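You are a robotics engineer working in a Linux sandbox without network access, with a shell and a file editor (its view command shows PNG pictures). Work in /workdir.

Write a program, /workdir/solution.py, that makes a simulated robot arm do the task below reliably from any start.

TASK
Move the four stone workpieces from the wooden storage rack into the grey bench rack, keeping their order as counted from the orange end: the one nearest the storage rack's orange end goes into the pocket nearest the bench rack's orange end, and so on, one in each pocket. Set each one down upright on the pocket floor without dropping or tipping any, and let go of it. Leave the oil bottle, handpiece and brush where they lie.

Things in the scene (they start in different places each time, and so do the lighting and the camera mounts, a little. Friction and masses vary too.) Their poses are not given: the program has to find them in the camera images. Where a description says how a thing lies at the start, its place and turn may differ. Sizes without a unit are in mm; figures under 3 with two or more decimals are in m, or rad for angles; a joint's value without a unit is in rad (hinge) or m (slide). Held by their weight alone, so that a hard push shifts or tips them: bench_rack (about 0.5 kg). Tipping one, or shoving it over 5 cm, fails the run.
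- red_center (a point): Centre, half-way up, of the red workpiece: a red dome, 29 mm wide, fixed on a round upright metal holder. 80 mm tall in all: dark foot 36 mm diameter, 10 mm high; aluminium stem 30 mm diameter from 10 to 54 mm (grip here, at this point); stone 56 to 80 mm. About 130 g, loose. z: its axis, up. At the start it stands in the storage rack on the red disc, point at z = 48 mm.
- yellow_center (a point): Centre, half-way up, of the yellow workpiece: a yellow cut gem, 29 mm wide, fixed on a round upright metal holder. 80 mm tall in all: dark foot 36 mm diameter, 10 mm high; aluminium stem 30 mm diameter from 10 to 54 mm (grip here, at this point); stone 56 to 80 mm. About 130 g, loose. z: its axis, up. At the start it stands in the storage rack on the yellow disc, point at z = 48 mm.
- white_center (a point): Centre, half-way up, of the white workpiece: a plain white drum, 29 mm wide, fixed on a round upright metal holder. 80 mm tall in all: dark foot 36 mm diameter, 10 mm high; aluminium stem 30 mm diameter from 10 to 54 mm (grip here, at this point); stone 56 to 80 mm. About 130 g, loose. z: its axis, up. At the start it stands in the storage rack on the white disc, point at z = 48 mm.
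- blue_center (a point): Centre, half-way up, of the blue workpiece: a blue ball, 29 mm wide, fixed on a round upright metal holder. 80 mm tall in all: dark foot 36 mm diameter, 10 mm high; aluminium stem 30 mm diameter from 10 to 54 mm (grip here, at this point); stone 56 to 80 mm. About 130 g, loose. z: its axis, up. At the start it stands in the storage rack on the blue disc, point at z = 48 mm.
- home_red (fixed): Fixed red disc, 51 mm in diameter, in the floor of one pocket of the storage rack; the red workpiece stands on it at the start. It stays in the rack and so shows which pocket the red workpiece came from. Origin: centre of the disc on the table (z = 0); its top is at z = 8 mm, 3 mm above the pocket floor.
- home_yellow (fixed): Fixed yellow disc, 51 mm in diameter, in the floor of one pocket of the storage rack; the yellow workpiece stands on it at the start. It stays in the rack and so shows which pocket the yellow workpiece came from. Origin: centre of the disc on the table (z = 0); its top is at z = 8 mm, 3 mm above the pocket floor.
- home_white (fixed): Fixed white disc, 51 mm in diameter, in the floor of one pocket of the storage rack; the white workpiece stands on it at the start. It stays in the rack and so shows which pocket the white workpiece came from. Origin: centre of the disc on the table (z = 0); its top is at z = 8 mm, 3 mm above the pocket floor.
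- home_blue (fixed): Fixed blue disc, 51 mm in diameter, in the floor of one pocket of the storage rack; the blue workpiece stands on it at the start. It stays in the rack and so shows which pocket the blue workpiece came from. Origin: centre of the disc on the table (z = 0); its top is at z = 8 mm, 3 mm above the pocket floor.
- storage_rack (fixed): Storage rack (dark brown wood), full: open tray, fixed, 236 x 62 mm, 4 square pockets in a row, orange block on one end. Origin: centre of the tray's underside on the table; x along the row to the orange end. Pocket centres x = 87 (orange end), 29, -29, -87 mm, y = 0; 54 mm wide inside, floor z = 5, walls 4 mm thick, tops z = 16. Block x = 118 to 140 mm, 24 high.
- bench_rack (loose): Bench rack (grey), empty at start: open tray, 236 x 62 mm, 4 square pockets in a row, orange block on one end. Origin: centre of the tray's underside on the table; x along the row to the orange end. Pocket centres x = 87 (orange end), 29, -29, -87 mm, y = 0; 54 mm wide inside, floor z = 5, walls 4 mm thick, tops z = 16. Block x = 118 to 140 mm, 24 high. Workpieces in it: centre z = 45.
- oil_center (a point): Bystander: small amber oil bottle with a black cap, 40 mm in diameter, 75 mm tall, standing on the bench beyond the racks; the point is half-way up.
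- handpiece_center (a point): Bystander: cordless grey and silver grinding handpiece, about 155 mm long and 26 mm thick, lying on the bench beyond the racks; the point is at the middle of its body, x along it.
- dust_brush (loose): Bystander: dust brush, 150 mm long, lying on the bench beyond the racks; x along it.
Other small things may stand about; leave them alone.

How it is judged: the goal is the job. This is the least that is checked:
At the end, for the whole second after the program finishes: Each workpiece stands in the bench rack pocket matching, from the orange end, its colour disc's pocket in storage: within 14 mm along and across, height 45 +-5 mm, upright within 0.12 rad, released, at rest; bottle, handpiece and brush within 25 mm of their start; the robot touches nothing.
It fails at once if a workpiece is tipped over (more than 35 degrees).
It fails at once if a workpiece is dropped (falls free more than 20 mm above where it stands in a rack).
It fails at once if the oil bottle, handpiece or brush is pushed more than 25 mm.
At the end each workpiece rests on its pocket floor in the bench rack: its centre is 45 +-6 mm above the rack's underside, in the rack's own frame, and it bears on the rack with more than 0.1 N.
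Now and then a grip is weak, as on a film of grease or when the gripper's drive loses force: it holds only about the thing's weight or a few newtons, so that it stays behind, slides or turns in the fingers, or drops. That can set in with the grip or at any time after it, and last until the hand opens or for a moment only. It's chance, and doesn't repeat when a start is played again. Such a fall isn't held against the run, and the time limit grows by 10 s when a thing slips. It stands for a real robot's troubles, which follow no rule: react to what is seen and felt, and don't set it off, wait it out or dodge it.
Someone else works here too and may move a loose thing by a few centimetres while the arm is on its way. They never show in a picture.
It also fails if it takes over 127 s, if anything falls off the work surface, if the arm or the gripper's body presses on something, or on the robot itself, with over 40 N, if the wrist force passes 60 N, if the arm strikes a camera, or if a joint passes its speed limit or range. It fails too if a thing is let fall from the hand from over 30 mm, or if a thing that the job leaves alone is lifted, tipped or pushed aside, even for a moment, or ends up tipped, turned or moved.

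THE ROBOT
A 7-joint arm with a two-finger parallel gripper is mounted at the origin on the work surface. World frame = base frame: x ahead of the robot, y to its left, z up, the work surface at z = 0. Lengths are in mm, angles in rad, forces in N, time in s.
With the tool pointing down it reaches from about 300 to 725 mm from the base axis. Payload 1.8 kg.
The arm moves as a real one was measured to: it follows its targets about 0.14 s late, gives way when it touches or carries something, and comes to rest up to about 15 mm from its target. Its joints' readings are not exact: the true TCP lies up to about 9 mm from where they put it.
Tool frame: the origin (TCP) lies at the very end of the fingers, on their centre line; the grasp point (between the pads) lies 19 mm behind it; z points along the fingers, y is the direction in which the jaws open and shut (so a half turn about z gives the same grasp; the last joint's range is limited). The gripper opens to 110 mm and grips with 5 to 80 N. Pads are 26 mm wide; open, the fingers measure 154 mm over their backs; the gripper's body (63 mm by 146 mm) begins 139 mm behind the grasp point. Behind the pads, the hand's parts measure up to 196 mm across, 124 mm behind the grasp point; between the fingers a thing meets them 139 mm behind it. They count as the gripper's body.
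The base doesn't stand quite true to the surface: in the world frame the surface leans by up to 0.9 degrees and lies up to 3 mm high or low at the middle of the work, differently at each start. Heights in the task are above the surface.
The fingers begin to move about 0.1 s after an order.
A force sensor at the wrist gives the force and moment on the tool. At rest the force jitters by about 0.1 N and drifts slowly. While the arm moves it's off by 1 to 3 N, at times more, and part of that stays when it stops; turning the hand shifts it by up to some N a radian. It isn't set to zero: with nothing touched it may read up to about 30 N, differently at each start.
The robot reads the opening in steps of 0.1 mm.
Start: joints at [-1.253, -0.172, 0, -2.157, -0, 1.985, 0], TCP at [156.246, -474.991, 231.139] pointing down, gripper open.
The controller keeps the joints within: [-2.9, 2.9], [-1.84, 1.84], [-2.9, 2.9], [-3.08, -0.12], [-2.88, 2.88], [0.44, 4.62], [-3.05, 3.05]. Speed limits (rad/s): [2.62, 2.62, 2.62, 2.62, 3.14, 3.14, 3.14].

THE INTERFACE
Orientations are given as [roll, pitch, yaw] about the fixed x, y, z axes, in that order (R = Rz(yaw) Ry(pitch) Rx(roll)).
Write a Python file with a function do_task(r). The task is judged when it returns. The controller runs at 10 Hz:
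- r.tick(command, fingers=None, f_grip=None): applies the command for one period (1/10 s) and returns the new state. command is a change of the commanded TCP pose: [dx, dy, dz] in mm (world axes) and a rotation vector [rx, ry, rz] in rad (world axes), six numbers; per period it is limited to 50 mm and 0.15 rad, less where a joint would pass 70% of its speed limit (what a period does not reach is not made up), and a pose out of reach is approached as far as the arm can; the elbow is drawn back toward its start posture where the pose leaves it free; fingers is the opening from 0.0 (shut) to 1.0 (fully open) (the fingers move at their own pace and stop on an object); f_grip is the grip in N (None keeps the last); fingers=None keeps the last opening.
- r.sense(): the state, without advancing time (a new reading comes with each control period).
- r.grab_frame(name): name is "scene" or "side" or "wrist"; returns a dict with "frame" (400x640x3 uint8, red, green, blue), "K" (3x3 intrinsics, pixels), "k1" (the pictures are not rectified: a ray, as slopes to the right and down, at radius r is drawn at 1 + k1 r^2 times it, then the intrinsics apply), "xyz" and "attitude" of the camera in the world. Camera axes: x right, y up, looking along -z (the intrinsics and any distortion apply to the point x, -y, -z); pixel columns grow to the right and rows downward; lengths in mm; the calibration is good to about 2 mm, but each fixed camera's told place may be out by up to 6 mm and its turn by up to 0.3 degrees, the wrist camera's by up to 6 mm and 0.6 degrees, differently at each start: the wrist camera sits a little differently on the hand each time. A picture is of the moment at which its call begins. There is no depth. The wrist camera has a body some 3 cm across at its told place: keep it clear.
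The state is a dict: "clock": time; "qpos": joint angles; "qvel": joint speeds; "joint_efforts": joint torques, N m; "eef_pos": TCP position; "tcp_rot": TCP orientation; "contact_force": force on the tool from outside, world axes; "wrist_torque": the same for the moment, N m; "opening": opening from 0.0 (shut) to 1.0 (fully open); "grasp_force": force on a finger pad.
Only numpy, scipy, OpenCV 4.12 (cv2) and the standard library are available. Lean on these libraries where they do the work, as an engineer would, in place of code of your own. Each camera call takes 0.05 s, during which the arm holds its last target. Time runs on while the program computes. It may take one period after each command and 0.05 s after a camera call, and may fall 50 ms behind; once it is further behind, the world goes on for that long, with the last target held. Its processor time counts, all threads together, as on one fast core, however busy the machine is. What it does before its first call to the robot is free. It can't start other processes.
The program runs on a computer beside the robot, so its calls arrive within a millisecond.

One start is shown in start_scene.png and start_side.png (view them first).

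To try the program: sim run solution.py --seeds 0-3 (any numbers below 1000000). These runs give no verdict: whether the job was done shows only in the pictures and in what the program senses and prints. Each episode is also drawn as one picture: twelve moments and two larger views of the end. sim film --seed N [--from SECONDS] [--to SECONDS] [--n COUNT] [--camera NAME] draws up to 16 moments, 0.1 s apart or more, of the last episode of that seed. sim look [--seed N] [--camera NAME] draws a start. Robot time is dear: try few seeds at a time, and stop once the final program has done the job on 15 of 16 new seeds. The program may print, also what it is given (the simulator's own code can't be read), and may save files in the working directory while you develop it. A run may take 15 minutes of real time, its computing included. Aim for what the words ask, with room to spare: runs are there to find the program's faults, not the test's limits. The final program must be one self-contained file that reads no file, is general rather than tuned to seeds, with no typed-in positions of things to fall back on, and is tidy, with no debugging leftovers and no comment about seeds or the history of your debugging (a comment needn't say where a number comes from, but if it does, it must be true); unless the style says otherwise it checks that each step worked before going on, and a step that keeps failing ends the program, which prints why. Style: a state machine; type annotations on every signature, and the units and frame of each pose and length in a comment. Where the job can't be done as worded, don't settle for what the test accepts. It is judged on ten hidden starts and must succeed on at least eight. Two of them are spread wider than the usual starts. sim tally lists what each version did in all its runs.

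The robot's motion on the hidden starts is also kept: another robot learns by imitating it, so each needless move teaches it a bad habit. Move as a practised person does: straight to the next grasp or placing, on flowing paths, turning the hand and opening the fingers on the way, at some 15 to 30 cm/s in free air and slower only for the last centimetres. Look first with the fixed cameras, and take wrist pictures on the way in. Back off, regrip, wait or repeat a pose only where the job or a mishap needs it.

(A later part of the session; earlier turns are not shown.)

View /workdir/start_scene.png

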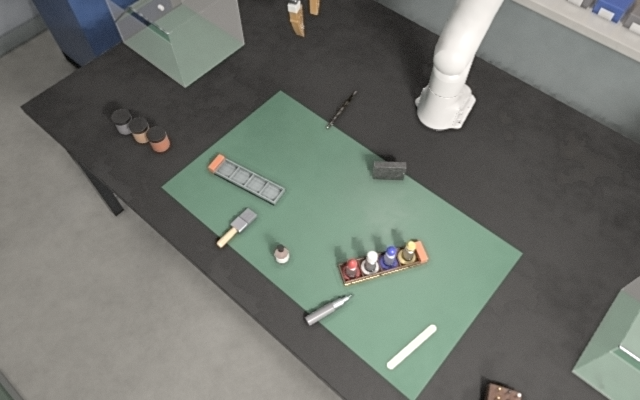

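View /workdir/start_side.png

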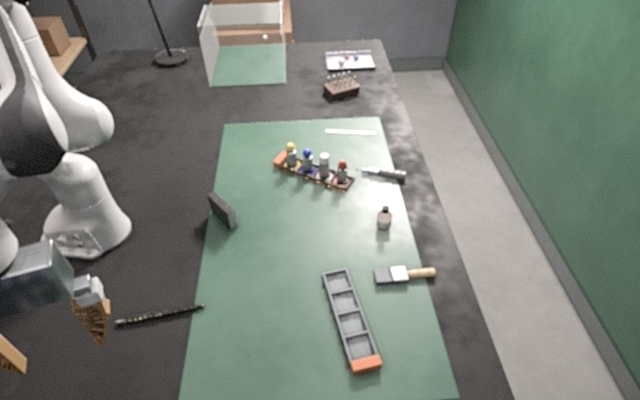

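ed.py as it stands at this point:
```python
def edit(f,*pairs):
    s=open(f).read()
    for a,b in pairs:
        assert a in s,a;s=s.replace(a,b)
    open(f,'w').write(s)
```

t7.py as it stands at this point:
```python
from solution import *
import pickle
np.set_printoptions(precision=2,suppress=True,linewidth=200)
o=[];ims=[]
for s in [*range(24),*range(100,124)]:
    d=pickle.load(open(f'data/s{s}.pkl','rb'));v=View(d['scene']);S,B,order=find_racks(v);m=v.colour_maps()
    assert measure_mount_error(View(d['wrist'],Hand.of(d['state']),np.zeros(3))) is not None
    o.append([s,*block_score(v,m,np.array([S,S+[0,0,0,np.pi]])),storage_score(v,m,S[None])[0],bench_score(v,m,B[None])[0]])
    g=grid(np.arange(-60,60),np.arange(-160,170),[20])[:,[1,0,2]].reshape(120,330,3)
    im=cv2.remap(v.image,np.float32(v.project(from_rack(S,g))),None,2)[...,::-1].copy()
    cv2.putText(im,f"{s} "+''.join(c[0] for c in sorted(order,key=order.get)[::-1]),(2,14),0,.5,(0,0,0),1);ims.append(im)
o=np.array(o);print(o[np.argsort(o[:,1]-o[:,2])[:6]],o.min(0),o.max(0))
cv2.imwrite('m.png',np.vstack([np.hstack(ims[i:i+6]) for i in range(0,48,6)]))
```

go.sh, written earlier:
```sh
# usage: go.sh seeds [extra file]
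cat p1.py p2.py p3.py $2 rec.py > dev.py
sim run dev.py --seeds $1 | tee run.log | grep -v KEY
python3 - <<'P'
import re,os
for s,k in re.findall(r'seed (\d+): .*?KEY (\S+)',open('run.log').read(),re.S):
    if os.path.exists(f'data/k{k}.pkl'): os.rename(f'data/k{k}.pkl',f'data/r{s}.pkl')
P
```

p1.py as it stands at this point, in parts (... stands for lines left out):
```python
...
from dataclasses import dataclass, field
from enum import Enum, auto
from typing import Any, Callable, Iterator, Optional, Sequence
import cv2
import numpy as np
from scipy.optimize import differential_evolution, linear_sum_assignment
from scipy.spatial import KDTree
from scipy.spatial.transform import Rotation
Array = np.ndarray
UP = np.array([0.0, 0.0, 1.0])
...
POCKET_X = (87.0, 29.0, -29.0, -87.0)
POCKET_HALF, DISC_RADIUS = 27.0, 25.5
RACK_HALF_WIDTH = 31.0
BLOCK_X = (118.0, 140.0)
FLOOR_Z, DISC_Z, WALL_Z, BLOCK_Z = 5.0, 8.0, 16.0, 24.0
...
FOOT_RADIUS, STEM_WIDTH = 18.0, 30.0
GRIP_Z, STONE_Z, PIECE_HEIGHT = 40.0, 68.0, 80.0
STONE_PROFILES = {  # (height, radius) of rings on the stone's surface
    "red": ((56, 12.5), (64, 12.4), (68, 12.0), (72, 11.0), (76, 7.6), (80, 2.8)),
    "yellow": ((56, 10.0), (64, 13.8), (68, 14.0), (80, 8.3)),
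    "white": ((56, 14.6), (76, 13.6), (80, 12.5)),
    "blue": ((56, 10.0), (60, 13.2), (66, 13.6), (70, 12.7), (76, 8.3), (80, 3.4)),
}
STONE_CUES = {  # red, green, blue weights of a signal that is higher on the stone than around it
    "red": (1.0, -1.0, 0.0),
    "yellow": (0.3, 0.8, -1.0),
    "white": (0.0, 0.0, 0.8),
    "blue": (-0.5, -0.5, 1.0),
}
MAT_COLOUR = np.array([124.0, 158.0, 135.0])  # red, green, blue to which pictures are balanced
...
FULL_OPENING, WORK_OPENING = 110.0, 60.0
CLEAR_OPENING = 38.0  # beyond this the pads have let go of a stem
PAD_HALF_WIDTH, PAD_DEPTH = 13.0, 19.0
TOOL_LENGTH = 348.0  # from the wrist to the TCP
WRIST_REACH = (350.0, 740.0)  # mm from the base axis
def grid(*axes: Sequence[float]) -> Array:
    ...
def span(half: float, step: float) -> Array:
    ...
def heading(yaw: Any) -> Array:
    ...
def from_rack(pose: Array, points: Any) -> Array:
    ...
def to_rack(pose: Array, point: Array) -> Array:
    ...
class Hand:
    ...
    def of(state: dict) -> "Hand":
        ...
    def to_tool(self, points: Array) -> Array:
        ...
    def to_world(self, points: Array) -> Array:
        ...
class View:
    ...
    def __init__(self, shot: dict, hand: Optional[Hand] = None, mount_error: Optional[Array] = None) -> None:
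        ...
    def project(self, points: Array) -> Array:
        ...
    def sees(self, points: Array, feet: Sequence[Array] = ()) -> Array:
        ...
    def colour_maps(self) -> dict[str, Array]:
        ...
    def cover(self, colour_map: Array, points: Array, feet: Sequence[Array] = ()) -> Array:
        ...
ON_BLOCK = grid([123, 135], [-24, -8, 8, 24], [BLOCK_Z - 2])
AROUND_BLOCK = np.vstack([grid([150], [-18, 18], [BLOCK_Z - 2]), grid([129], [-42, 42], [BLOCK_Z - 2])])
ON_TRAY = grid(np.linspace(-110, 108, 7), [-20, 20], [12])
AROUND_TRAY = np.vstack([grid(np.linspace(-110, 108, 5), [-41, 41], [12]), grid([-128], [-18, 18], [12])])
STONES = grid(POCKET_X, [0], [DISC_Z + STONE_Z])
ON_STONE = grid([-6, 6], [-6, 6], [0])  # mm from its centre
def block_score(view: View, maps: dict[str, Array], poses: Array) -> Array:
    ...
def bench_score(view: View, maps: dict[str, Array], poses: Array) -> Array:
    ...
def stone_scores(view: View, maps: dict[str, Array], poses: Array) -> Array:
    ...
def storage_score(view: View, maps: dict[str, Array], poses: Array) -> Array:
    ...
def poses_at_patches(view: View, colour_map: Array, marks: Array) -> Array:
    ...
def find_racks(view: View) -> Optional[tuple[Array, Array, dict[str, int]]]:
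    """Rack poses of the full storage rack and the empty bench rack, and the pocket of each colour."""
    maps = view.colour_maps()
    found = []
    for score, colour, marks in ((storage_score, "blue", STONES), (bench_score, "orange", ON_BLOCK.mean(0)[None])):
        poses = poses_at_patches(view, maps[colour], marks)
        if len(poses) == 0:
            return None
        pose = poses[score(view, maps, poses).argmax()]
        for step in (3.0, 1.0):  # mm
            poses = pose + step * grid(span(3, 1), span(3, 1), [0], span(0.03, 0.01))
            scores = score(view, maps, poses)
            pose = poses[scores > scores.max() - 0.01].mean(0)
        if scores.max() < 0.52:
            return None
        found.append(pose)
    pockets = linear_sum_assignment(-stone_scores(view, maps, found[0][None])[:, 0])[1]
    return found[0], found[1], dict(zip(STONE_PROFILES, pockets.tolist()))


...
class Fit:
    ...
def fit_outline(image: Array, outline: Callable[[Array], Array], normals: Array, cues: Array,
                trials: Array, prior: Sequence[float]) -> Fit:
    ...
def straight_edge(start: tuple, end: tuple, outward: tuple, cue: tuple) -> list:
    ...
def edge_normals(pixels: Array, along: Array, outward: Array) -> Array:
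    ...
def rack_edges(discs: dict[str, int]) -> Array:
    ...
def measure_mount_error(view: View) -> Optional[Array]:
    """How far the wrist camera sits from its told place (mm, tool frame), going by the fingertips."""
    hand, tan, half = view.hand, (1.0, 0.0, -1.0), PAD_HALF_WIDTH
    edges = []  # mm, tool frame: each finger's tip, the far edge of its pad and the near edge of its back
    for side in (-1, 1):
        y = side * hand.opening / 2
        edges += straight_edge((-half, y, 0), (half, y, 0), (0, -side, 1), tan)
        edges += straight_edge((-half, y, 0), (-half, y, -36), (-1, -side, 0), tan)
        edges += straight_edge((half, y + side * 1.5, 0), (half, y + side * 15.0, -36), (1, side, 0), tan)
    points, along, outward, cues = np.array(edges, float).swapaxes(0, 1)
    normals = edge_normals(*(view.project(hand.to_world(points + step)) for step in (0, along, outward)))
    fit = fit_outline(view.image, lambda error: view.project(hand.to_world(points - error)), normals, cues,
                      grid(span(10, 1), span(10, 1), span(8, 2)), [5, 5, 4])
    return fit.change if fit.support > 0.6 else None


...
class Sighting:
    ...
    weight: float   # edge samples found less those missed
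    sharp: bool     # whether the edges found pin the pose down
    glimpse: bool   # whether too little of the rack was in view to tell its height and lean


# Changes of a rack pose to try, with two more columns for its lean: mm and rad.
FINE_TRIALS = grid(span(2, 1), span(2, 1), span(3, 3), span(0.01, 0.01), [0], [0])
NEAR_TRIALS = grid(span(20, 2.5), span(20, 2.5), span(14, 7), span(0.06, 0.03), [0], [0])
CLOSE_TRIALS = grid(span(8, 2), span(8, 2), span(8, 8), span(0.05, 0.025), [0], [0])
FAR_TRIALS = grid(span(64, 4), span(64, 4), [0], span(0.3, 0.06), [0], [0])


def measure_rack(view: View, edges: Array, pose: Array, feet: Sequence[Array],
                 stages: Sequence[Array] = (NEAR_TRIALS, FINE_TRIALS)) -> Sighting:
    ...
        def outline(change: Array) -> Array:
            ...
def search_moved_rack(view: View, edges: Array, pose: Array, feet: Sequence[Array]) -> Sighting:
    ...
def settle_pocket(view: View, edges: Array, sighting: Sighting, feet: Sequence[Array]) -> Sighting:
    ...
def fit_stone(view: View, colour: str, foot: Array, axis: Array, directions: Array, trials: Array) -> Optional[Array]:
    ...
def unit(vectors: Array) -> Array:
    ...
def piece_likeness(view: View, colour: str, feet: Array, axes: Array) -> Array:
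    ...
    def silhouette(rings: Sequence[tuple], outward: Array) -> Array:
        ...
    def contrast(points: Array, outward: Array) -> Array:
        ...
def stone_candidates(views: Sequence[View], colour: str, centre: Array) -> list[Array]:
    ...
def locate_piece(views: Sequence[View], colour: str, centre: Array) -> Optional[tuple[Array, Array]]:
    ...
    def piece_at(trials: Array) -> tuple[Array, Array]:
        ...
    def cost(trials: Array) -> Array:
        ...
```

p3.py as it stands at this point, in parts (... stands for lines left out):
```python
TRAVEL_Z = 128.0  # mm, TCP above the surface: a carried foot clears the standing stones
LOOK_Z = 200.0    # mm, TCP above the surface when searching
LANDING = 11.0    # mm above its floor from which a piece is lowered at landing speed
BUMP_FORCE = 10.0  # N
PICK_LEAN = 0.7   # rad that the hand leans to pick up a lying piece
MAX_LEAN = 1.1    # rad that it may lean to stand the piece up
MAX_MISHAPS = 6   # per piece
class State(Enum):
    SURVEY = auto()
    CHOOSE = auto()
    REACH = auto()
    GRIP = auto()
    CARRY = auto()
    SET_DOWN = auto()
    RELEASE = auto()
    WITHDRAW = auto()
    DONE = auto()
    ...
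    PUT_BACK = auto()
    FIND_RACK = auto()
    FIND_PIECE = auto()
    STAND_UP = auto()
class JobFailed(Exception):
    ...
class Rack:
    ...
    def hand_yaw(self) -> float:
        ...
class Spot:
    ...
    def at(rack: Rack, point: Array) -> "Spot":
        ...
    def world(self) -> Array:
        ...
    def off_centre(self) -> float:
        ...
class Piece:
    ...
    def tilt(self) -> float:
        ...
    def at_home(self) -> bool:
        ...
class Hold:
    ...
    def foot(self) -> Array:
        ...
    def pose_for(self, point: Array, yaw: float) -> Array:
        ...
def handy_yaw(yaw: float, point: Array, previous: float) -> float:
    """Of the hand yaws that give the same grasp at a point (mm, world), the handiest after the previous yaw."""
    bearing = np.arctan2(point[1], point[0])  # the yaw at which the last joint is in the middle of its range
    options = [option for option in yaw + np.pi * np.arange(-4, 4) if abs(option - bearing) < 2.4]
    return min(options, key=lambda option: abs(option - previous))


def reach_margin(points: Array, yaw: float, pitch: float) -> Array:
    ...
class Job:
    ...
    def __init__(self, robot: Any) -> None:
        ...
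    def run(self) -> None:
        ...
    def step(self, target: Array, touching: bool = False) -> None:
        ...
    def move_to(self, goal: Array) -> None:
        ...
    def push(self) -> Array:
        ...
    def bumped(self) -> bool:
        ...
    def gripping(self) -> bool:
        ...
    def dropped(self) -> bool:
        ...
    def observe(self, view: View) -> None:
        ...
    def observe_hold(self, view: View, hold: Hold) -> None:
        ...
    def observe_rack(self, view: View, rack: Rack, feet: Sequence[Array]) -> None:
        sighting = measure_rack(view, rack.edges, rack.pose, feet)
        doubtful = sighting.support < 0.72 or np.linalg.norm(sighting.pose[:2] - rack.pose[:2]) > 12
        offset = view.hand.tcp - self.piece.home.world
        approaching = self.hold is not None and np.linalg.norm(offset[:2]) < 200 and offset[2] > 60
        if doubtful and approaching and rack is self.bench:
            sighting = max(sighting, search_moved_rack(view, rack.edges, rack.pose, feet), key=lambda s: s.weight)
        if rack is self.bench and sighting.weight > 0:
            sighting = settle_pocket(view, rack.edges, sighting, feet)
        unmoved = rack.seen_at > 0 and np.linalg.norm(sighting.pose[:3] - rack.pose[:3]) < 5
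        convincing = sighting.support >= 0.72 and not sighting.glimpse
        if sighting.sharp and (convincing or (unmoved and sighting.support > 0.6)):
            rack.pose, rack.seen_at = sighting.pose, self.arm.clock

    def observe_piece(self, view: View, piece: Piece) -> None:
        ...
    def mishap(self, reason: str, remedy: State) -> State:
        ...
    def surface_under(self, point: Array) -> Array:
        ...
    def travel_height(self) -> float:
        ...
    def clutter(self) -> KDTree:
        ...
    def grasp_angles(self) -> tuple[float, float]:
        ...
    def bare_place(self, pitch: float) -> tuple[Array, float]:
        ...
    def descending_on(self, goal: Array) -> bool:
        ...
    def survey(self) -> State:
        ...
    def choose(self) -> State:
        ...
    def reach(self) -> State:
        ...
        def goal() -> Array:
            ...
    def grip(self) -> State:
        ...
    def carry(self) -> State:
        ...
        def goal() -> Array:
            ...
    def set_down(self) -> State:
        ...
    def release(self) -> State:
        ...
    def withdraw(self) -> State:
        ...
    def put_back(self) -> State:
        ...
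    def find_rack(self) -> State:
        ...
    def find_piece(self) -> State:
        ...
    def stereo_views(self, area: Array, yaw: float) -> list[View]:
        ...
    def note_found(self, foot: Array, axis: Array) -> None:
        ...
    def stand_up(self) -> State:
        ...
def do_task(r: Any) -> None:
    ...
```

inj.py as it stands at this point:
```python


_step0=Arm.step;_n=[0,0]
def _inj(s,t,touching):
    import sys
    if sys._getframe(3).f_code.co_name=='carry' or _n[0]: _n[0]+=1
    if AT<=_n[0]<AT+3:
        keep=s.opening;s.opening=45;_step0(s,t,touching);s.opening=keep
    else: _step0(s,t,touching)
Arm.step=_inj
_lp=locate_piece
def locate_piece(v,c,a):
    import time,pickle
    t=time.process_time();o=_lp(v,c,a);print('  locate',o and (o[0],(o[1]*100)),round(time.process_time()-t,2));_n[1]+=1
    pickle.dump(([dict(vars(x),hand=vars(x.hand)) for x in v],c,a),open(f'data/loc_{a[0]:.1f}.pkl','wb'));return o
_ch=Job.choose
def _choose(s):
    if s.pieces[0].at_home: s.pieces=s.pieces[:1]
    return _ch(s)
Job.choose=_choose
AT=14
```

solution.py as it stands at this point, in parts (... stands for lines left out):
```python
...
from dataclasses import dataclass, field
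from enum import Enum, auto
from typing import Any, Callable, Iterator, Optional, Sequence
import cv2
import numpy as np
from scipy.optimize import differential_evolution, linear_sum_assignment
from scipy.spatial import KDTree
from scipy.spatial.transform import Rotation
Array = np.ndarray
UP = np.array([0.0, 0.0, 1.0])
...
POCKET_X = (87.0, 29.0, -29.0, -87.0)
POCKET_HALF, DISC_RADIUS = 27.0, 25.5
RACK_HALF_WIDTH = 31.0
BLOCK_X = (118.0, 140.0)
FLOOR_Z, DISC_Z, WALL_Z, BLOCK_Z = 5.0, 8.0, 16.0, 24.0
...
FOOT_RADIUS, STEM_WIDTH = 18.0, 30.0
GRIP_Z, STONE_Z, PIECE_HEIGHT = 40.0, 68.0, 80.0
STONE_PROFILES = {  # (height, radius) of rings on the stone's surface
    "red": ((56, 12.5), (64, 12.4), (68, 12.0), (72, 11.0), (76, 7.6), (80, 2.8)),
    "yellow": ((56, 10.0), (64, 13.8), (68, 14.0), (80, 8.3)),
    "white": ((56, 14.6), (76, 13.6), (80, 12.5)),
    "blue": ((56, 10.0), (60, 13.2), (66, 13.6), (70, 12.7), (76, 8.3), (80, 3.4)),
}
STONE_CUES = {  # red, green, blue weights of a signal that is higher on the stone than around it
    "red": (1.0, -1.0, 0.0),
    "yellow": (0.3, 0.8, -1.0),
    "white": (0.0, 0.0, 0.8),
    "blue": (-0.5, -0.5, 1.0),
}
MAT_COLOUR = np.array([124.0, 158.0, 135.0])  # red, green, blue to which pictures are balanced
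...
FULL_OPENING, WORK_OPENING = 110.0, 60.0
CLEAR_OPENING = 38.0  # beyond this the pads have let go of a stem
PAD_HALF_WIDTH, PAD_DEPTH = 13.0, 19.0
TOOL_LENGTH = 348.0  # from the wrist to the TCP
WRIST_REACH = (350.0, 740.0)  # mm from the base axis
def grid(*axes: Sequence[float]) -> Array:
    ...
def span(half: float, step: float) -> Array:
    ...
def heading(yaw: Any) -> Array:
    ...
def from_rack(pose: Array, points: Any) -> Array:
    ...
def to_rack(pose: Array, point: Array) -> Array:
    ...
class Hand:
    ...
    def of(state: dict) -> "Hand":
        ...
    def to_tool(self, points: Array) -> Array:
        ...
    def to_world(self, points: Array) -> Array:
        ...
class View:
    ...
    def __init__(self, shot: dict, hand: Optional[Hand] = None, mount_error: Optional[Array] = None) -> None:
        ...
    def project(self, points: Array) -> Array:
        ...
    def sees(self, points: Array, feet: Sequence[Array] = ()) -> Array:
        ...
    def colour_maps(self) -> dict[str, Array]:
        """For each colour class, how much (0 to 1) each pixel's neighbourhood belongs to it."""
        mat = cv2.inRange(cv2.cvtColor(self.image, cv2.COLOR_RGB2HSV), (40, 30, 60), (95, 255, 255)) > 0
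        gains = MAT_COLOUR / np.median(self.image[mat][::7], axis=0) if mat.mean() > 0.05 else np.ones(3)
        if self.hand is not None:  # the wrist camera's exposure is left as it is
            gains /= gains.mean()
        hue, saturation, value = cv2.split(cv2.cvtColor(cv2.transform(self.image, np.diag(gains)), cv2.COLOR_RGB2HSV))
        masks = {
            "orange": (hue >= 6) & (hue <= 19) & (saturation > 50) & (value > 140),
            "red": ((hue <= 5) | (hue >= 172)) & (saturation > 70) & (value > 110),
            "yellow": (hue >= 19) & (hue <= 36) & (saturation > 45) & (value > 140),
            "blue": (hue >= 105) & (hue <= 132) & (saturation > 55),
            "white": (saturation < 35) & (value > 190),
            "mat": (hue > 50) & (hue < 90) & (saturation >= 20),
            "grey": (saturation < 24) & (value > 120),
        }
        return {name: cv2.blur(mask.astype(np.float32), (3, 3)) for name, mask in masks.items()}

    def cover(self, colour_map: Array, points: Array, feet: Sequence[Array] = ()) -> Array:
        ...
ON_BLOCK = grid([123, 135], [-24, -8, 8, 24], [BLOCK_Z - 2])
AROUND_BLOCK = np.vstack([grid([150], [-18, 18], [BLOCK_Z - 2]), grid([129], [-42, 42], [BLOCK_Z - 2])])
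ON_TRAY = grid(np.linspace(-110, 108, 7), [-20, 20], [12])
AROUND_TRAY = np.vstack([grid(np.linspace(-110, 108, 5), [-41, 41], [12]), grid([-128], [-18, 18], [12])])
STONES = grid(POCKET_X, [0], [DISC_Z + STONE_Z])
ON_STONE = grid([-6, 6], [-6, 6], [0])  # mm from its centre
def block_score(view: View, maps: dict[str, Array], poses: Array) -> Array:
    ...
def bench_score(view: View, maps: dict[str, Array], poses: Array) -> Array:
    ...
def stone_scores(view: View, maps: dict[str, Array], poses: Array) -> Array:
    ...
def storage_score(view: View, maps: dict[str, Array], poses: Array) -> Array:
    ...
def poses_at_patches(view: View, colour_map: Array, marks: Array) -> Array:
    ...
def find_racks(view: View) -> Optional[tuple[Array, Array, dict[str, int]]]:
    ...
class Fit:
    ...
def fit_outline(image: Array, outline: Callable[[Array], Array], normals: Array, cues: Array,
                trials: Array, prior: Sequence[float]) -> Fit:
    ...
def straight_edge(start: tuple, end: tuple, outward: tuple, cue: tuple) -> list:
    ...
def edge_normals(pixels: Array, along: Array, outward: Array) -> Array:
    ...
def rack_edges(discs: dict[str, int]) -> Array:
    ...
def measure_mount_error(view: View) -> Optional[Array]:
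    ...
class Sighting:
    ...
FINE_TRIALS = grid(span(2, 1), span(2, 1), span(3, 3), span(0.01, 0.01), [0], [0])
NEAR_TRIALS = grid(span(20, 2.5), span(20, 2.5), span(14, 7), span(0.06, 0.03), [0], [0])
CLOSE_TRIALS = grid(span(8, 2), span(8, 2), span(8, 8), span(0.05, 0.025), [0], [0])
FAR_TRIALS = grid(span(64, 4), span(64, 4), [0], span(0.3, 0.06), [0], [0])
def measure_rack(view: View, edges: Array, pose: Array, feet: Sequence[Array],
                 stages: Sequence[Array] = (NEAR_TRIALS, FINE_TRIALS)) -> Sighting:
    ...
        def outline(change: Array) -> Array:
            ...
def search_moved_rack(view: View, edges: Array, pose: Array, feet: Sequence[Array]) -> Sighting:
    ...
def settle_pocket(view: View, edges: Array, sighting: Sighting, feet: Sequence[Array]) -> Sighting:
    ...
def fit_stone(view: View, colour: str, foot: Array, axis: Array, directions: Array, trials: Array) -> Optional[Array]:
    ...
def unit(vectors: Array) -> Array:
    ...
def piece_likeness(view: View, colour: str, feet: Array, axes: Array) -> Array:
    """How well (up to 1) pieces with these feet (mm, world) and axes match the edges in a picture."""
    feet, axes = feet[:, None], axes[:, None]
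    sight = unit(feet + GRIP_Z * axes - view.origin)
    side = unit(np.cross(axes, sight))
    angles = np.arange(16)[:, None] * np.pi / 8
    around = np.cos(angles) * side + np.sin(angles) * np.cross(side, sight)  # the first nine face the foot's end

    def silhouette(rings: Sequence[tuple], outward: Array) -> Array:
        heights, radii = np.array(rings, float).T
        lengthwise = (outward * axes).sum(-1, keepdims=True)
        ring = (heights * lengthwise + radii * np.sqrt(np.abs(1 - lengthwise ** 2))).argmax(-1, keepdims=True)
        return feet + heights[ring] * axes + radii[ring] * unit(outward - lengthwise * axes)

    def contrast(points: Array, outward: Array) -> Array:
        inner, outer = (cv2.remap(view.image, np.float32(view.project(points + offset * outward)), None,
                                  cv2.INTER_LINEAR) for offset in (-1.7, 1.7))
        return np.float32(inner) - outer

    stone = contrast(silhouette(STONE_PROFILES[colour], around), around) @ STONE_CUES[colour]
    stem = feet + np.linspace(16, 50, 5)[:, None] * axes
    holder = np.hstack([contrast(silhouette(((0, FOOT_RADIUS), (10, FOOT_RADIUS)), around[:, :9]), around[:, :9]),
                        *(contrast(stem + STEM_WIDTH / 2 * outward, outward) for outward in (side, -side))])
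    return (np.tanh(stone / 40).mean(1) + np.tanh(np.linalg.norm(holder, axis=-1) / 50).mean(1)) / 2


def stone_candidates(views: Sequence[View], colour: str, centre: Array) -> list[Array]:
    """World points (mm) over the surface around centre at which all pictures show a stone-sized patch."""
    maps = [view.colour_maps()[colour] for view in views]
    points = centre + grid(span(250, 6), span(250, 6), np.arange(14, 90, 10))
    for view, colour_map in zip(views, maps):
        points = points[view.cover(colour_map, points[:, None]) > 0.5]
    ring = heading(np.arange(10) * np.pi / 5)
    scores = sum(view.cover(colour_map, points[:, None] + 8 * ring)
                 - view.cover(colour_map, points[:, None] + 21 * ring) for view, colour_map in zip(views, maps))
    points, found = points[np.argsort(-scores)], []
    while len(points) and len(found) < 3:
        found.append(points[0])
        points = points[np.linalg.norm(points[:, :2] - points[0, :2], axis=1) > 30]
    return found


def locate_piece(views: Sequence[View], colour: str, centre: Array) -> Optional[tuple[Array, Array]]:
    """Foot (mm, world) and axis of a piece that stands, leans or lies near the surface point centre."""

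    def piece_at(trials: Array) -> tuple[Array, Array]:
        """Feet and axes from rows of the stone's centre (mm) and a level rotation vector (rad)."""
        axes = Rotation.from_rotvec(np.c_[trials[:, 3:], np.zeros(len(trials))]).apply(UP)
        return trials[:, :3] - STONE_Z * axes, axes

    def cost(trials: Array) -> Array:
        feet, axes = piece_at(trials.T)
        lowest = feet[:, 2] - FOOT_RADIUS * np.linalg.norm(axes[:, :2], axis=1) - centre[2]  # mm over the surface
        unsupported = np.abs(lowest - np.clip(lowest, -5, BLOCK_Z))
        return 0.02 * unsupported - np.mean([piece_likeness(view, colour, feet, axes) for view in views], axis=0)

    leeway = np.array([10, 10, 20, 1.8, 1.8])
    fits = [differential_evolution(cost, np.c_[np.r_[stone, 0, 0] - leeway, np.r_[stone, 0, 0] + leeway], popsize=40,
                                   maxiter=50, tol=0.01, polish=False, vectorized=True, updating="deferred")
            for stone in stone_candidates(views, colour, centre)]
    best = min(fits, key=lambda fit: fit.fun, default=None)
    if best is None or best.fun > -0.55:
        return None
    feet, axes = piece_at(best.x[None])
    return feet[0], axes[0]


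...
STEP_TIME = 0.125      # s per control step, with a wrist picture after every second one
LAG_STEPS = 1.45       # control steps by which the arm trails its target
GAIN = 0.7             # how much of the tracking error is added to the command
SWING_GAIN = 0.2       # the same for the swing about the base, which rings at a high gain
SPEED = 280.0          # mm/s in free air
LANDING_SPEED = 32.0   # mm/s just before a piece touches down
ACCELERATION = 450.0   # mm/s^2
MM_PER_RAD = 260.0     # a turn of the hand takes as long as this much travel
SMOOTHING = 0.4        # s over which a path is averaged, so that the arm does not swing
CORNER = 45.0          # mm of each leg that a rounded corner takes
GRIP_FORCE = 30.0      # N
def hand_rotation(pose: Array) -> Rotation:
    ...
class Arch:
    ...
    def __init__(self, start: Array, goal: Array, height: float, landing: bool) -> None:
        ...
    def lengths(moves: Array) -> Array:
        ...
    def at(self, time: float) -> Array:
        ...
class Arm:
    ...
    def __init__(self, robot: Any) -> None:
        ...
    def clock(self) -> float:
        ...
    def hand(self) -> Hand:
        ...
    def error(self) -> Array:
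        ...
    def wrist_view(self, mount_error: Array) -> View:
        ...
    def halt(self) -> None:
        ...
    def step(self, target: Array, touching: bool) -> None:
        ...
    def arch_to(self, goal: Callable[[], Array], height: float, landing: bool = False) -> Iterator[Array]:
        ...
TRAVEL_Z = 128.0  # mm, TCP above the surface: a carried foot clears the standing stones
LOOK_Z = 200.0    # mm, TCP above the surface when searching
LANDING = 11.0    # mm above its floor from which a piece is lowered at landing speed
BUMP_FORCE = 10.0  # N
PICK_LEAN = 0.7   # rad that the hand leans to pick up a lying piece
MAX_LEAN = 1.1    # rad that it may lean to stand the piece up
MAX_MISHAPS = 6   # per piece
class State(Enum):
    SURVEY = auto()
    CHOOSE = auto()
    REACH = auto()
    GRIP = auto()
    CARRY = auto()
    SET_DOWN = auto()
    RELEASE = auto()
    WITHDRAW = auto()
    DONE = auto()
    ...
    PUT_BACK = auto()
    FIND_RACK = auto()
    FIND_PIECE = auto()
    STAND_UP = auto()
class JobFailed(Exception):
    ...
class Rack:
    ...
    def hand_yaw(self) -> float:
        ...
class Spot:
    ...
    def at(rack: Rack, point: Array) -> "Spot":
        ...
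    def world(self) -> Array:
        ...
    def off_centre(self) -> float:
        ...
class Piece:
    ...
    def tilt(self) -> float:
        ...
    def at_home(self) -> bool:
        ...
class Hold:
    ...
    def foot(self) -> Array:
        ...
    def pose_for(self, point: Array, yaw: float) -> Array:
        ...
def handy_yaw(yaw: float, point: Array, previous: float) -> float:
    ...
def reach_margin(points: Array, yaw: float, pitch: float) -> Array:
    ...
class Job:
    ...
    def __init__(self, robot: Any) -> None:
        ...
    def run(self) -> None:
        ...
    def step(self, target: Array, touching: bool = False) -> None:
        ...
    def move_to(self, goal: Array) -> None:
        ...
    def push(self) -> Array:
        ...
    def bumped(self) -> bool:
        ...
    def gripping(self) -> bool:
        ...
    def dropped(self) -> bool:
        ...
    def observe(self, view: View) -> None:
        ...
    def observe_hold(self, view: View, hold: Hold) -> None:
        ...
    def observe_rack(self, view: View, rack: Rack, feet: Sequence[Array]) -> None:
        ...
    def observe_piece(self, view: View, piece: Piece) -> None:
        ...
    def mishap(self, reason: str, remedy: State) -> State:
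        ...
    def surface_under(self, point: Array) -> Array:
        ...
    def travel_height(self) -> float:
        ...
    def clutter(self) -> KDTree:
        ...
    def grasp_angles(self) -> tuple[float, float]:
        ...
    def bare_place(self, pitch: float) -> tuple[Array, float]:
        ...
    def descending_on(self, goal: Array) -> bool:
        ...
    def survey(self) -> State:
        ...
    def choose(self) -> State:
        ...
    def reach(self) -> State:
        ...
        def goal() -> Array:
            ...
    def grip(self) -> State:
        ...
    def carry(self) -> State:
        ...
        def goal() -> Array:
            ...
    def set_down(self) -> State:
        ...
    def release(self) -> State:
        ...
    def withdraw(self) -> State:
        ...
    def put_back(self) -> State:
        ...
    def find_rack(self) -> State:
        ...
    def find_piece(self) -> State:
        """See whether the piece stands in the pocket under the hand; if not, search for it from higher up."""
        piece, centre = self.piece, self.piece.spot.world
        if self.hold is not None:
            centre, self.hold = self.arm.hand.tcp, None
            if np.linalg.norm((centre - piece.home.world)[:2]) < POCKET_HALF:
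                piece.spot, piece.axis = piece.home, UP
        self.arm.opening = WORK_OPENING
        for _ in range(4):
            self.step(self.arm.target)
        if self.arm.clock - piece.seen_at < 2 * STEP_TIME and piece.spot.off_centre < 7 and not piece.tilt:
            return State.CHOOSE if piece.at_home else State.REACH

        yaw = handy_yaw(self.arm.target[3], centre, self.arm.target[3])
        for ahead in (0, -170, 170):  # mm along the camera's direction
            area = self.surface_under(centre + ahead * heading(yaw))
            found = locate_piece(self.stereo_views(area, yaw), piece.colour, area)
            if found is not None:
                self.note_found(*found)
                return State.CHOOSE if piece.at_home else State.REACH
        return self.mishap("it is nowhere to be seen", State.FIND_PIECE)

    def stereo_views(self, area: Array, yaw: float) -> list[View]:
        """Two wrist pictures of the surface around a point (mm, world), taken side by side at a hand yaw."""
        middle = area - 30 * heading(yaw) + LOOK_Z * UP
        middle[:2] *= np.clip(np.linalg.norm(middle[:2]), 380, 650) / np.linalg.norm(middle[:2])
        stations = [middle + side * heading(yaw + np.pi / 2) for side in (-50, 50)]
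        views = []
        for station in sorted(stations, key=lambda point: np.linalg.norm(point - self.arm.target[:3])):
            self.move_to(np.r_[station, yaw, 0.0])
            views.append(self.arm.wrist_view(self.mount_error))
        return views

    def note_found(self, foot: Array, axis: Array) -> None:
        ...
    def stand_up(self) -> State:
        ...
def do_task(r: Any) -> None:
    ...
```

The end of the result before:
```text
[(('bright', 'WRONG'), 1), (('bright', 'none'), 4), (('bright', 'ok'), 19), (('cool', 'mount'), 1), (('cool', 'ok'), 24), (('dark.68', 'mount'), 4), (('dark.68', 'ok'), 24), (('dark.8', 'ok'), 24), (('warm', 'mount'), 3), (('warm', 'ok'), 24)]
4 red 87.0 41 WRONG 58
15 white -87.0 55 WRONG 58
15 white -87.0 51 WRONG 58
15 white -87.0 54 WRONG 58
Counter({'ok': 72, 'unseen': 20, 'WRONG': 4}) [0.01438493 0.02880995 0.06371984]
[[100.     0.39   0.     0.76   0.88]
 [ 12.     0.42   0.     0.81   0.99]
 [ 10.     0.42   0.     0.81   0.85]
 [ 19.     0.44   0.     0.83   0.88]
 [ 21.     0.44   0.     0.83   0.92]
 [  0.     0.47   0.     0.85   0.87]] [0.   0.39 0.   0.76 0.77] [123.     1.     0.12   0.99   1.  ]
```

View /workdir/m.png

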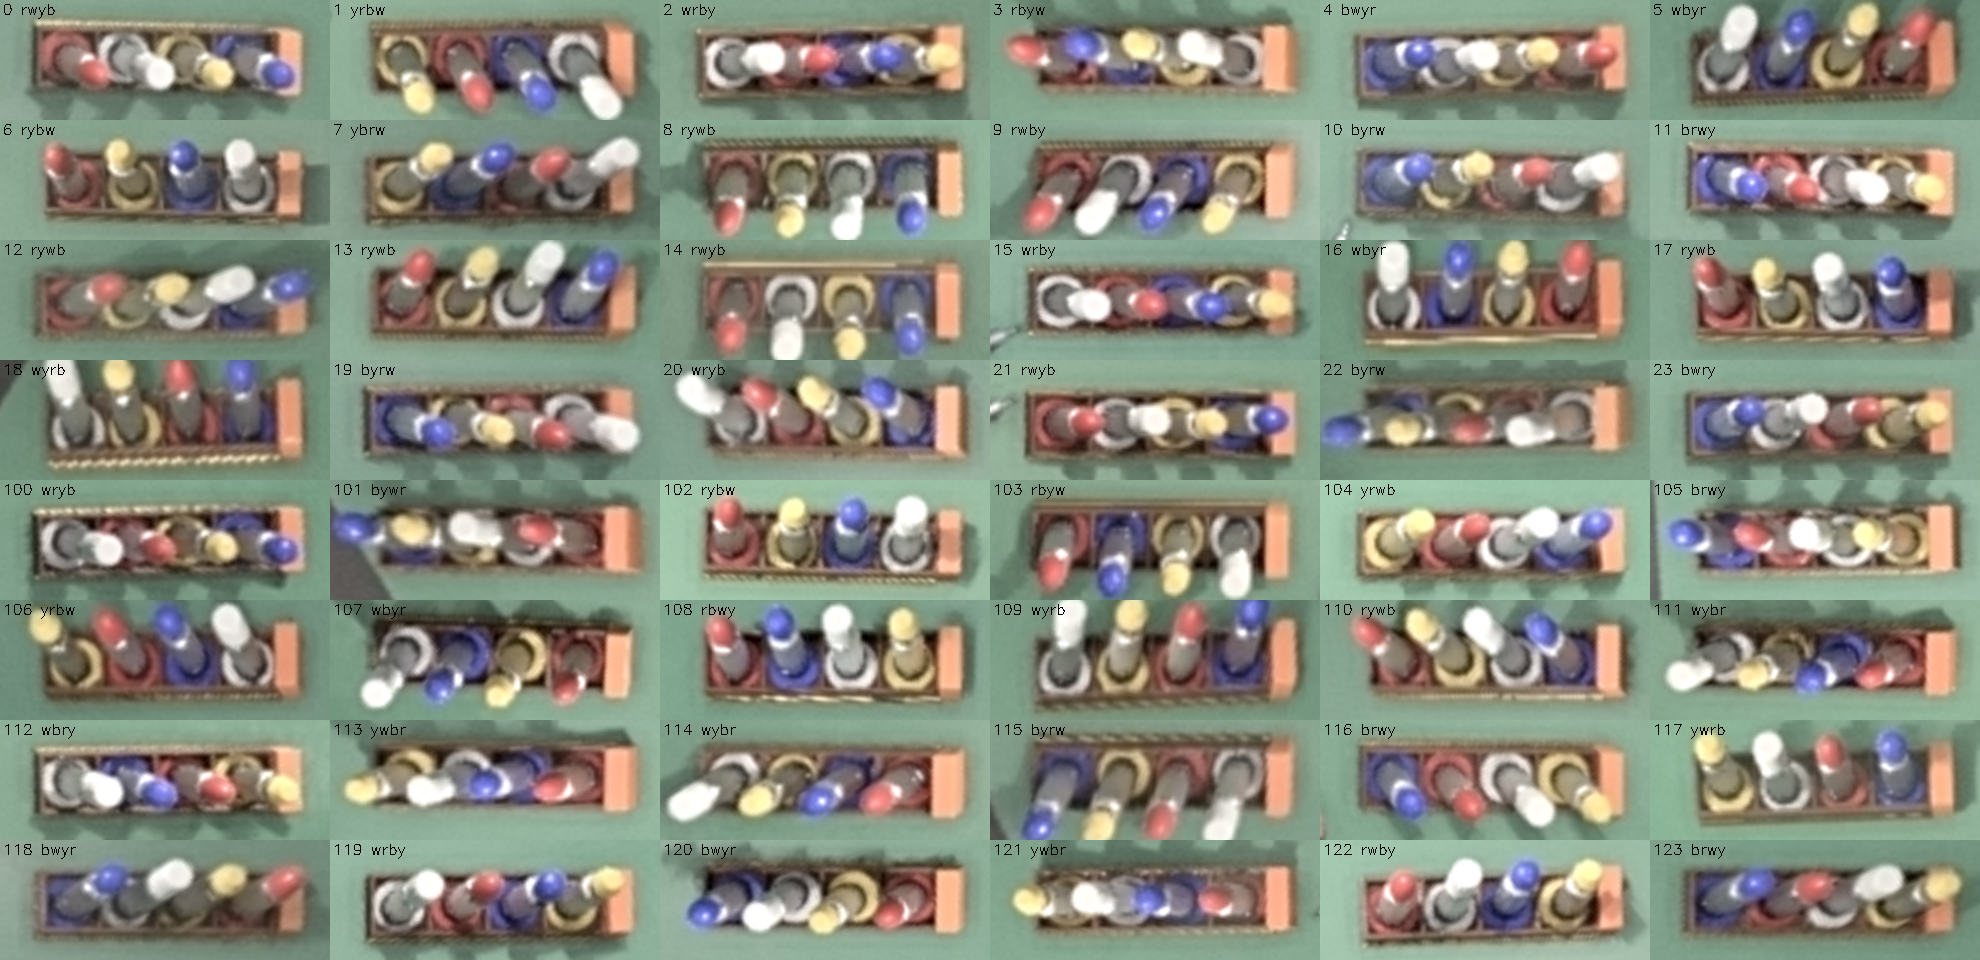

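```bash
cd /workdir; python3 - <<'E'
from ed import edit
edit('p1.py',("        found.append(pose)\n","        either_way = np.array([pose, pose + [0, 0, 0, np.pi]])\n        found.append(either_way[block_score(view, maps, either_way).argmax()])\n"),
("span(14, 7), span(0.06, 0.03)","span(14, 7), span(0.07, 0.035)"),("fit.change if fit.support > 0.6 else","fit.change if fit.support > 0.5 else"))
edit('p3.py',("""        offset = view.hand.tcp - self.piece.home.world
        approaching = self.hold is not None and np.linalg.norm(offset[:2]) < 200 and offset[2] > 60
        if doubtful and approaching and rack is self.bench:
""","""        aim = self.piece.spot if self.hold is None else self.piece.home
        offset = view.hand.tcp - aim.world  # mm, world
        approaching = rack is aim.rack and np.linalg.norm(offset[:2]) < 200 and offset[2] > 60
        if doubtful and approaching and (rack is self.bench or rack.seen_at < 0):
"""),("np.arange(-4, 4)","np.arange(-5, 5)"))
E
cat > inj2.py <<'E'


_g=Job.grip;_k=[0]
def _grip(s):
    _k[0]+=1
    if _k[0]==2: s.bench.pose=s.bench.pose+[18,-22,0,.05]
    return _g(s)
Job.grip=_grip
_ch=Job.choose
def _choose(s):
    s.pieces=[s.pieces[0],s.pieces[-1]];return _ch(s)
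Job.choose=_choose
E
sh go.sh 14 inj2.py
cp inj.py inj3.py; cat >> inj3.py <<'E'
AT=9
_ga=Job.grasp_angles;_f=[1]
def _angles(s):
    y,p=_ga(s)
    if s.piece.tilt>1 and _f: _f.pop();p=0.
    print('  angles',round(y,2),round(p,2));return y,p
Job.grasp_angles=_angles
E
sh go.sh 15 inj3.py
```

```text
seed 14: ran (19.74 s, 0.09 s of it while the program computed)
  peaks (forces smoothed over 0.04 s; joint_speed as a share of its limit): {'wrist_N': 5.78, 'joint_speed': 0.44}
  printed:
     7.0 release blue hold [ 0.7  0.  20.1] 0.0 foot [ 1.8 -3.   0.1] push [-0.6 -0.   4.1]
    13.1 s, red piece: the bench rack is not where it was
     16.9 release red hold [-1.  -0.  21.3] 0.0 foot [ 0.8 -1.  -1.8] push [-0.5 -0.3  4.8]
    All four workpieces stand in the bench rack.
     end blue [-3.7 -0.5 -0. ] True 8.3
     end red [-2.5 -0.4  0. ] True 18.4
seed 14 drawn, picture: /workdir/pics/film_82_14.png
1 run
seed 15: ran (50.21 s, 4.06 s of it while the program computed)
  peaks (forces smoothed over 0.04 s; joint_speed as a share of its limit): {'wrist_N': 3.99, 'joint_speed': 0.63}
  printed:
      angles 0.28 0.0
    6.2 s, white piece: it slipped out of the fingers
      locate (array([608.2, 152.7,   4.7]), array([  5.6, -20.7,  97.7])) 0.71
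      angles -1.31 0.22
    12.2 s, white piece: the fingers closed on nothing
      locate None 0.75
      locate (array([553.5, 186.7,  41.2]), array([95.9, 11.1, 26. ])) 0.68
      angles 0.12 0.0
    22.5 s, white piece: the fingers closed on nothing
      locate None 0.68
      locate (array([537.9,  27.6,  14.7]), array([-79.5, -60.2,  -7.4])) 0.69
      angles 0.65 -0.7
     39.4 release white hold [31.3  0.  20.1] 0.0 foot [-0.7  0.9  4.9] push [0.4 0.1 5.3]
      angles 0.64 0.0
     47.3 release white hold [-1.2  0.  21.3] 0.0 foot [-0.1  4.1 -3.3] push [-0.5 -0.2  4. ]
    All four workpieces stand in the bench rack.
     end white [-1.9  1.9 -0. ] True 48.7
seed 15 drawn, picture: /workdir/pics/film_83_15.png
1 run
```

```bash
cd /workdir; cat p1.py p2.py p3.py > solution.py; cat > t8.py <<'E'
from solution import *
import solution,pickle,glob,os,time
np.set_printoptions(precision=2,suppress=True,linewidth=200)
de=solution.differential_evolution;F=[]
solution.differential_evolution=lambda *a,**k:(F.append(de(*a,**k)),F[-1])[1]
ims=[]
for fn in sorted(glob.glob('data/loc_*'),key=os.path.getmtime):
    vs,c,a=pickle.load(open(fn,'rb'));V=[]
    for d in vs: v=View.__new__(View);v.__dict__=dict(d,hand=Hand(**d['hand']));V.append(v)
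    F.clear();t=time.process_time();r=locate_piece(V,c,a);print(c,r,[(f.x[:3].round(),round(float(f.fun),2)) for f in F],round(time.process_time()-t,2))
    im=V[1].image[...,::-1].copy()
    if r: cv2.arrowedLine(im,*[tuple(V[1].project(r[0]+h*r[1]).astype(int).tolist()) for h in (0,80)],(255,0,255),1)
    ims.append(im)
ims=ims[-5:]+[ims[-7]]
cv2.imwrite('m.png',np.vstack([np.hstack(ims[:3]),np.hstack(ims[3:])]))
E
OPENBLAS_NUM_THREADS=1 python3 t8.py
```

View /workdir/m.png

```text
red (array([505.9 , -67.81,  16.27]), array([ 0.74, -0.67,  0.05])) [(array([ 556., -113.,   19.]), -0.78)] 0.24
yellow (array([482.99,  98.44,  20.61]), array([-0.85,  0.51, -0.11])) [(array([425., 133.,  13.]), -0.6)] 0.2
yellow (array([493.43, 199.55,  11.98]), array([ 0.07,  0.99, -0.07])) [(array([498., 267.,   7.]), -0.56), (array([507., 165.,   6.]), -0.47), (array([513., 182.,   5.]), -0.51)] 0.65
yellow (array([428.66, 381.4 ,  -5.2 ]), array([-0.02,  0.01,  1.  ])) [(array([427., 382.,  63.]), -0.79)] 0.2
blue (array([475.65, 145.27,  17.3 ]), array([0.82, 0.57, 0.08])) [(array([531., 184.,  23.]), -0.67)] 0.24
blue None [] 0.03
blue (array([450.94,  -3.63,  19.46]), array([ 0.03, -1.  ,  0.05])) [(array([453., -72.,  23.]), -0.79), (array([ 473., -225.,   54.]), -0.65), (array([ 471., -211.,   71.]), -0.68)] 0.65
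blue (array([653.24, 133.57,   0.91]), array([ 0.01, -0.02,  1.  ])) [(array([654., 132.,  69.]), -0.76)] 0.24
white (array([547.78, 146.39,  39.61]), array([ 0.96, -0.01,  0.27])) [(array([613., 145.,  58.]), -0.57), (array([614., 177.,   9.]), -0.56), (array([779., 180.,  37.]), -0.44)] 0.77
white (array([605.46, 184.54,  11.5 ]), array([ 0.22, -0.12,  0.97])) [(array([620., 176.,  77.]), -0.58), (array([833., 276.,   6.]), -0.35), (array([825., 323.,  27.]), -0.25)] 0.71
white (array([554.74, 185.51,  34.91]), array([0.95, 0.12, 0.29])) [(array([619., 194.,  55.]), -0.57), (array([689., 432.,  22.]), -0.47), (array([710., 425.,  31.]), -0.45)] 0.69
white None [(array([655., 429.,   5.]), -0.38), (array([692., 432.,  17.]), -0.41), (array([622., 180.,  56.]), -0.51)] 0.7
white (array([537.85,  27.64,  14.62]), array([-0.79, -0.6 , -0.08])) [(array([484., -13.,   9.]), -0.76), (array([480.,  10.,  68.]), -0.61), (array([520.,  14.,   7.]), -0.49)] 0.67
```

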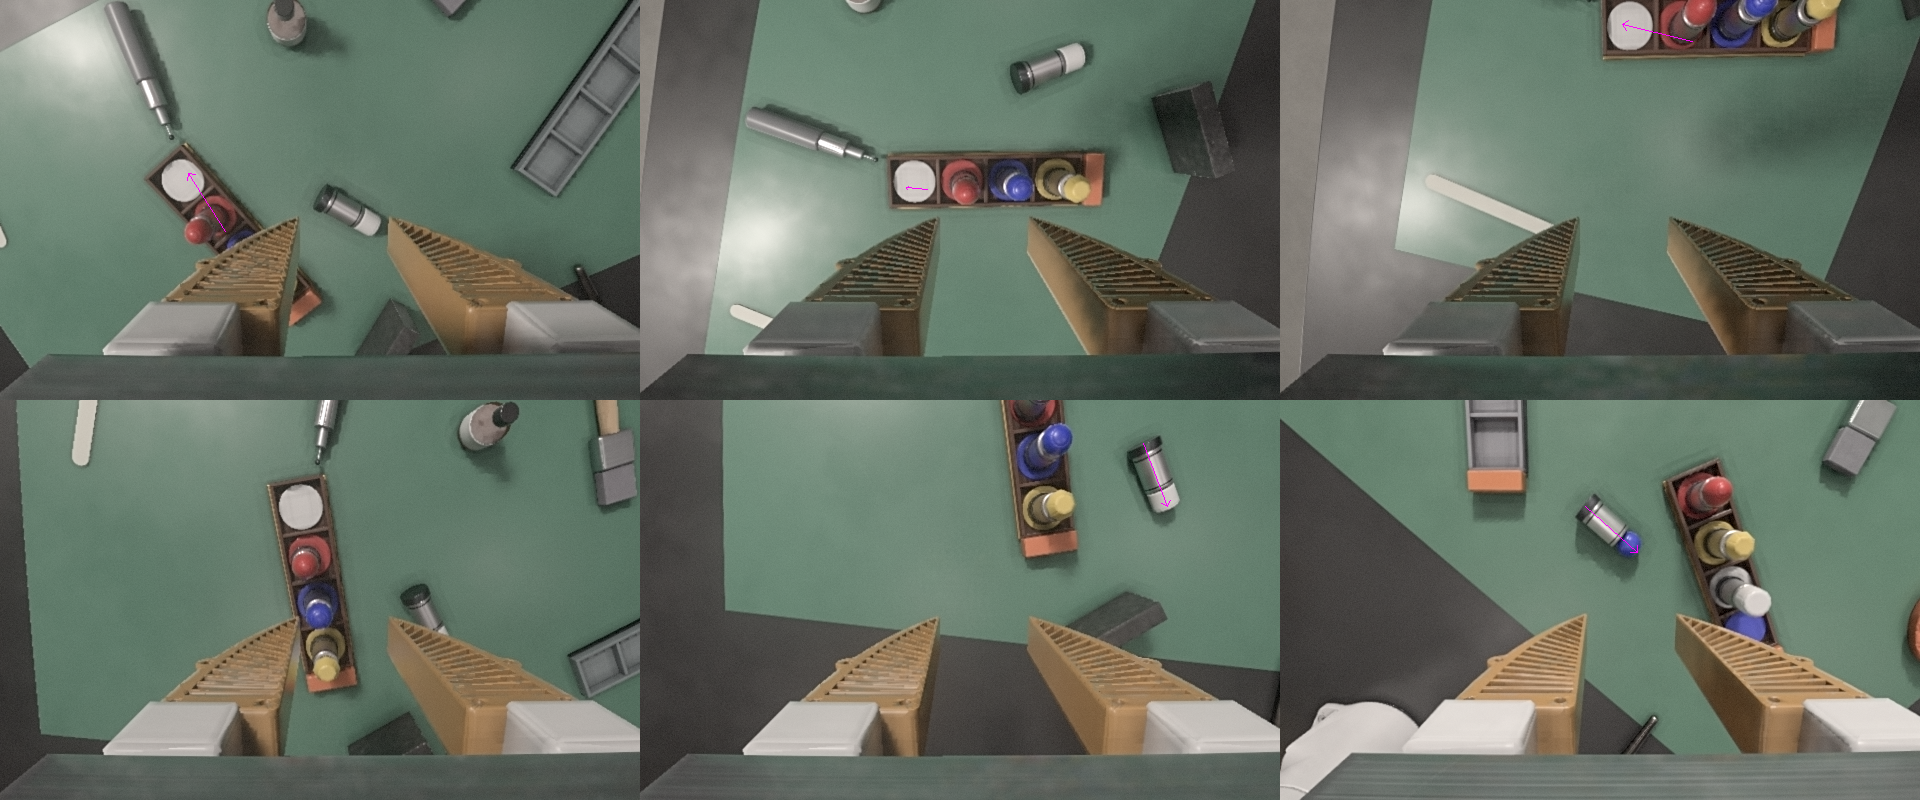

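```bash
cd /workdir; python3 - <<'E'
from ed import edit
s=open('p1.py').read()
a=s.index("    stem = feet + np.linspace(16");b=s.index("    points = centre + grid(span(250")
s=s[:a]+'''    foot = -contrast(silhouette(((0, FOOT_RADIUS), (10, FOOT_RADIUS)), around[:, :9]), around[:, :9]).mean(-1)
    spine = feet + np.linspace(16, 50, 5)[:, None] * axes
    stem = np.minimum(*(np.linalg.norm(contrast(spine + STEM_WIDTH / 2 * outward, outward), axis=-1)
                        for outward in (side, -side)))
    return sum(np.tanh(levels / 35).mean(1) for levels in (stone, foot, stem)) / 3


def stone_map(view: View, colour: str, disc: Array) -> Array:
    """A stone's colour map, without its disc (centre in mm, world) if that is seen to be bare."""
    colour_map, ring = view.colour_maps()[colour], heading(np.arange(16) * np.pi / 8)
    if view.cover(colour_map, disc + (FOOT_RADIUS - 2) * ring) > 0.8:
        cv2.fillConvexPoly(colour_map, np.int32(view.project(disc + (DISC_RADIUS + 6) * ring)), 0.0)
    return colour_map


def stone_candidates(views: Sequence[View], maps: Sequence[Array], centre: Array) -> list[Array]:
    """World points (mm) over the surface around centre at which all colour maps show a stone-sized patch."""
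'''+s[b:]
open('p1.py','w').write(s)
edit('p1.py',('''colour: str, centre: Array) -> Optional[tuple[Array, Array]]:
    """Foot (mm, world) and axis of a piece that stands, leans or lies near the surface point centre."""
''','''colour: str, centre: Array, disc: Array) -> Optional[tuple[Array, Array]]:
    """Foot and axis of a piece that stands, leans or lies near the surface point centre.

    disc is the centre of the disc of the same colour. All in mm, world.
    """
    maps = [stone_map(view, colour, disc) for view in views]
'''),("stone_candidates(views, colour, centre)]","stone_candidates(views, maps, centre)]"),("(value > 190)","(value > 170)"),("len(found) < 3","len(found) < 4"),("popsize=40","popsize=30"),("maxiter=50","maxiter=45"))
edit('p3.py',("            found = locate_piece(self.stereo_views(area, yaw), piece.colour, area)","""            views = self.stereo_views(area, yaw)
            found = locate_piece(views, piece.colour, area, from_rack(self.storage.pose, piece.home.local))"""),("area - 30 * heading","area - 70 * heading"))
for f in ('inj.py','inj3.py'): edit(f,("def locate_piece(v,c,a):","def locate_piece(v,c,a,d):"),("_lp(v,c,a)","_lp(v,c,a,d)"))
edit('t8.py',("r=locate_piece(V,c,a)","r=locate_piece(V,c,a,DISC.pop(0))"),("ims=[]\n","""ims=[]
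def disc(s):
    l=[l for l in pickle.load(open(f'data/r{s}.pkl','rb'))[0] if l.get('tag')=='grip'][0];return from_rack(l['P']['S'],[POCKET_X[l['order'][l['cur']]],0,5])
DISC=[disc(s) for s in (8,9,11,11,13,12,12,13,15,15,15,15,15)]
"""))
E
cat p1.py p2.py p3.py > solution.py; export OPENBLAS_NUM_THREADS=1; python3 t8.py; python3 t7.py | tail -1
```

```text
red (array([506.05, -68.02,  16.65]), array([ 0.73, -0.67,  0.07])) [(array([ 556., -114.,   21.]), -0.81)] 0.19
yellow (array([483.29,  98.29,  20.84]), array([-0.85,  0.51, -0.1 ])) [(array([425., 133.,  14.]), -0.64)] 0.18
yellow None [(array([498., 267.,   7.]), -0.51), (array([498., 159.,  28.]), -0.51), (array([518., 183.,   9.]), -0.51)] 0.51
yellow (array([428.47, 381.48,  -4.47]), array([-0.01,  0.01,  1.  ])) [(array([428., 382.,  64.]), -0.79)] 0.18
blue (array([475.47, 144.72,  18.17]), array([0.81, 0.57, 0.14])) [(array([530., 184.,  28.]), -0.65)] 0.18
blue None [] 0.03
blue (array([451.33,  -3.83,  18.85]), array([ 0.  , -1.  ,  0.07])) [(array([452., -72.,  23.]), -0.82)] 0.19
blue (array([653.96, 133.73,   4.28]), array([-0.01, -0.03,  1.  ])) [(array([653., 132.,  72.]), -0.74)] 0.18
white None [(array([733., 181.,   9.]), -0.39), (array([719., 150.,  68.]), -0.38), (array([767., 160.,  60.]), -0.35), (array([811., 179.,  33.]), -0.44)] 0.65
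white None [(array([486.,  -9.,  11.]), -0.55), (array([831., 246.,  -1.]), -0.17), (array([849., 351.,  58.]), -0.21), (array([732., 157.,  25.]), -0.42)] 0.65
white None [(array([671., 422.,  20.]), -0.37), (array([813., 479.,  36.]), -0.16), (array([791., 374.,  84.]), -0.2), (array([776., 466.,  56.]), -0.15)] 0.66
white None [(array([657., 431.,  30.]), -0.19), (array([690., 428.,  17.]), -0.21), (array([657., 405.,  57.]), -0.17), (array([728., 171.,  20.]), -0.3)] 0.66
white (array([537.72,  27.69,  14.82]), array([-0.79, -0.61, -0.08])) [(array([484., -14.,   9.]), -0.72), (array([481.,  15.,  56.]), -0.48), (array([520.,  12.,   3.]), -0.5)] 0.5
 [ 21.     0.46   0.     0.84   0.92]] [0.   0.42 0.   0.76 0.77] [123.     1.     0.08   0.99   1.  ]
```

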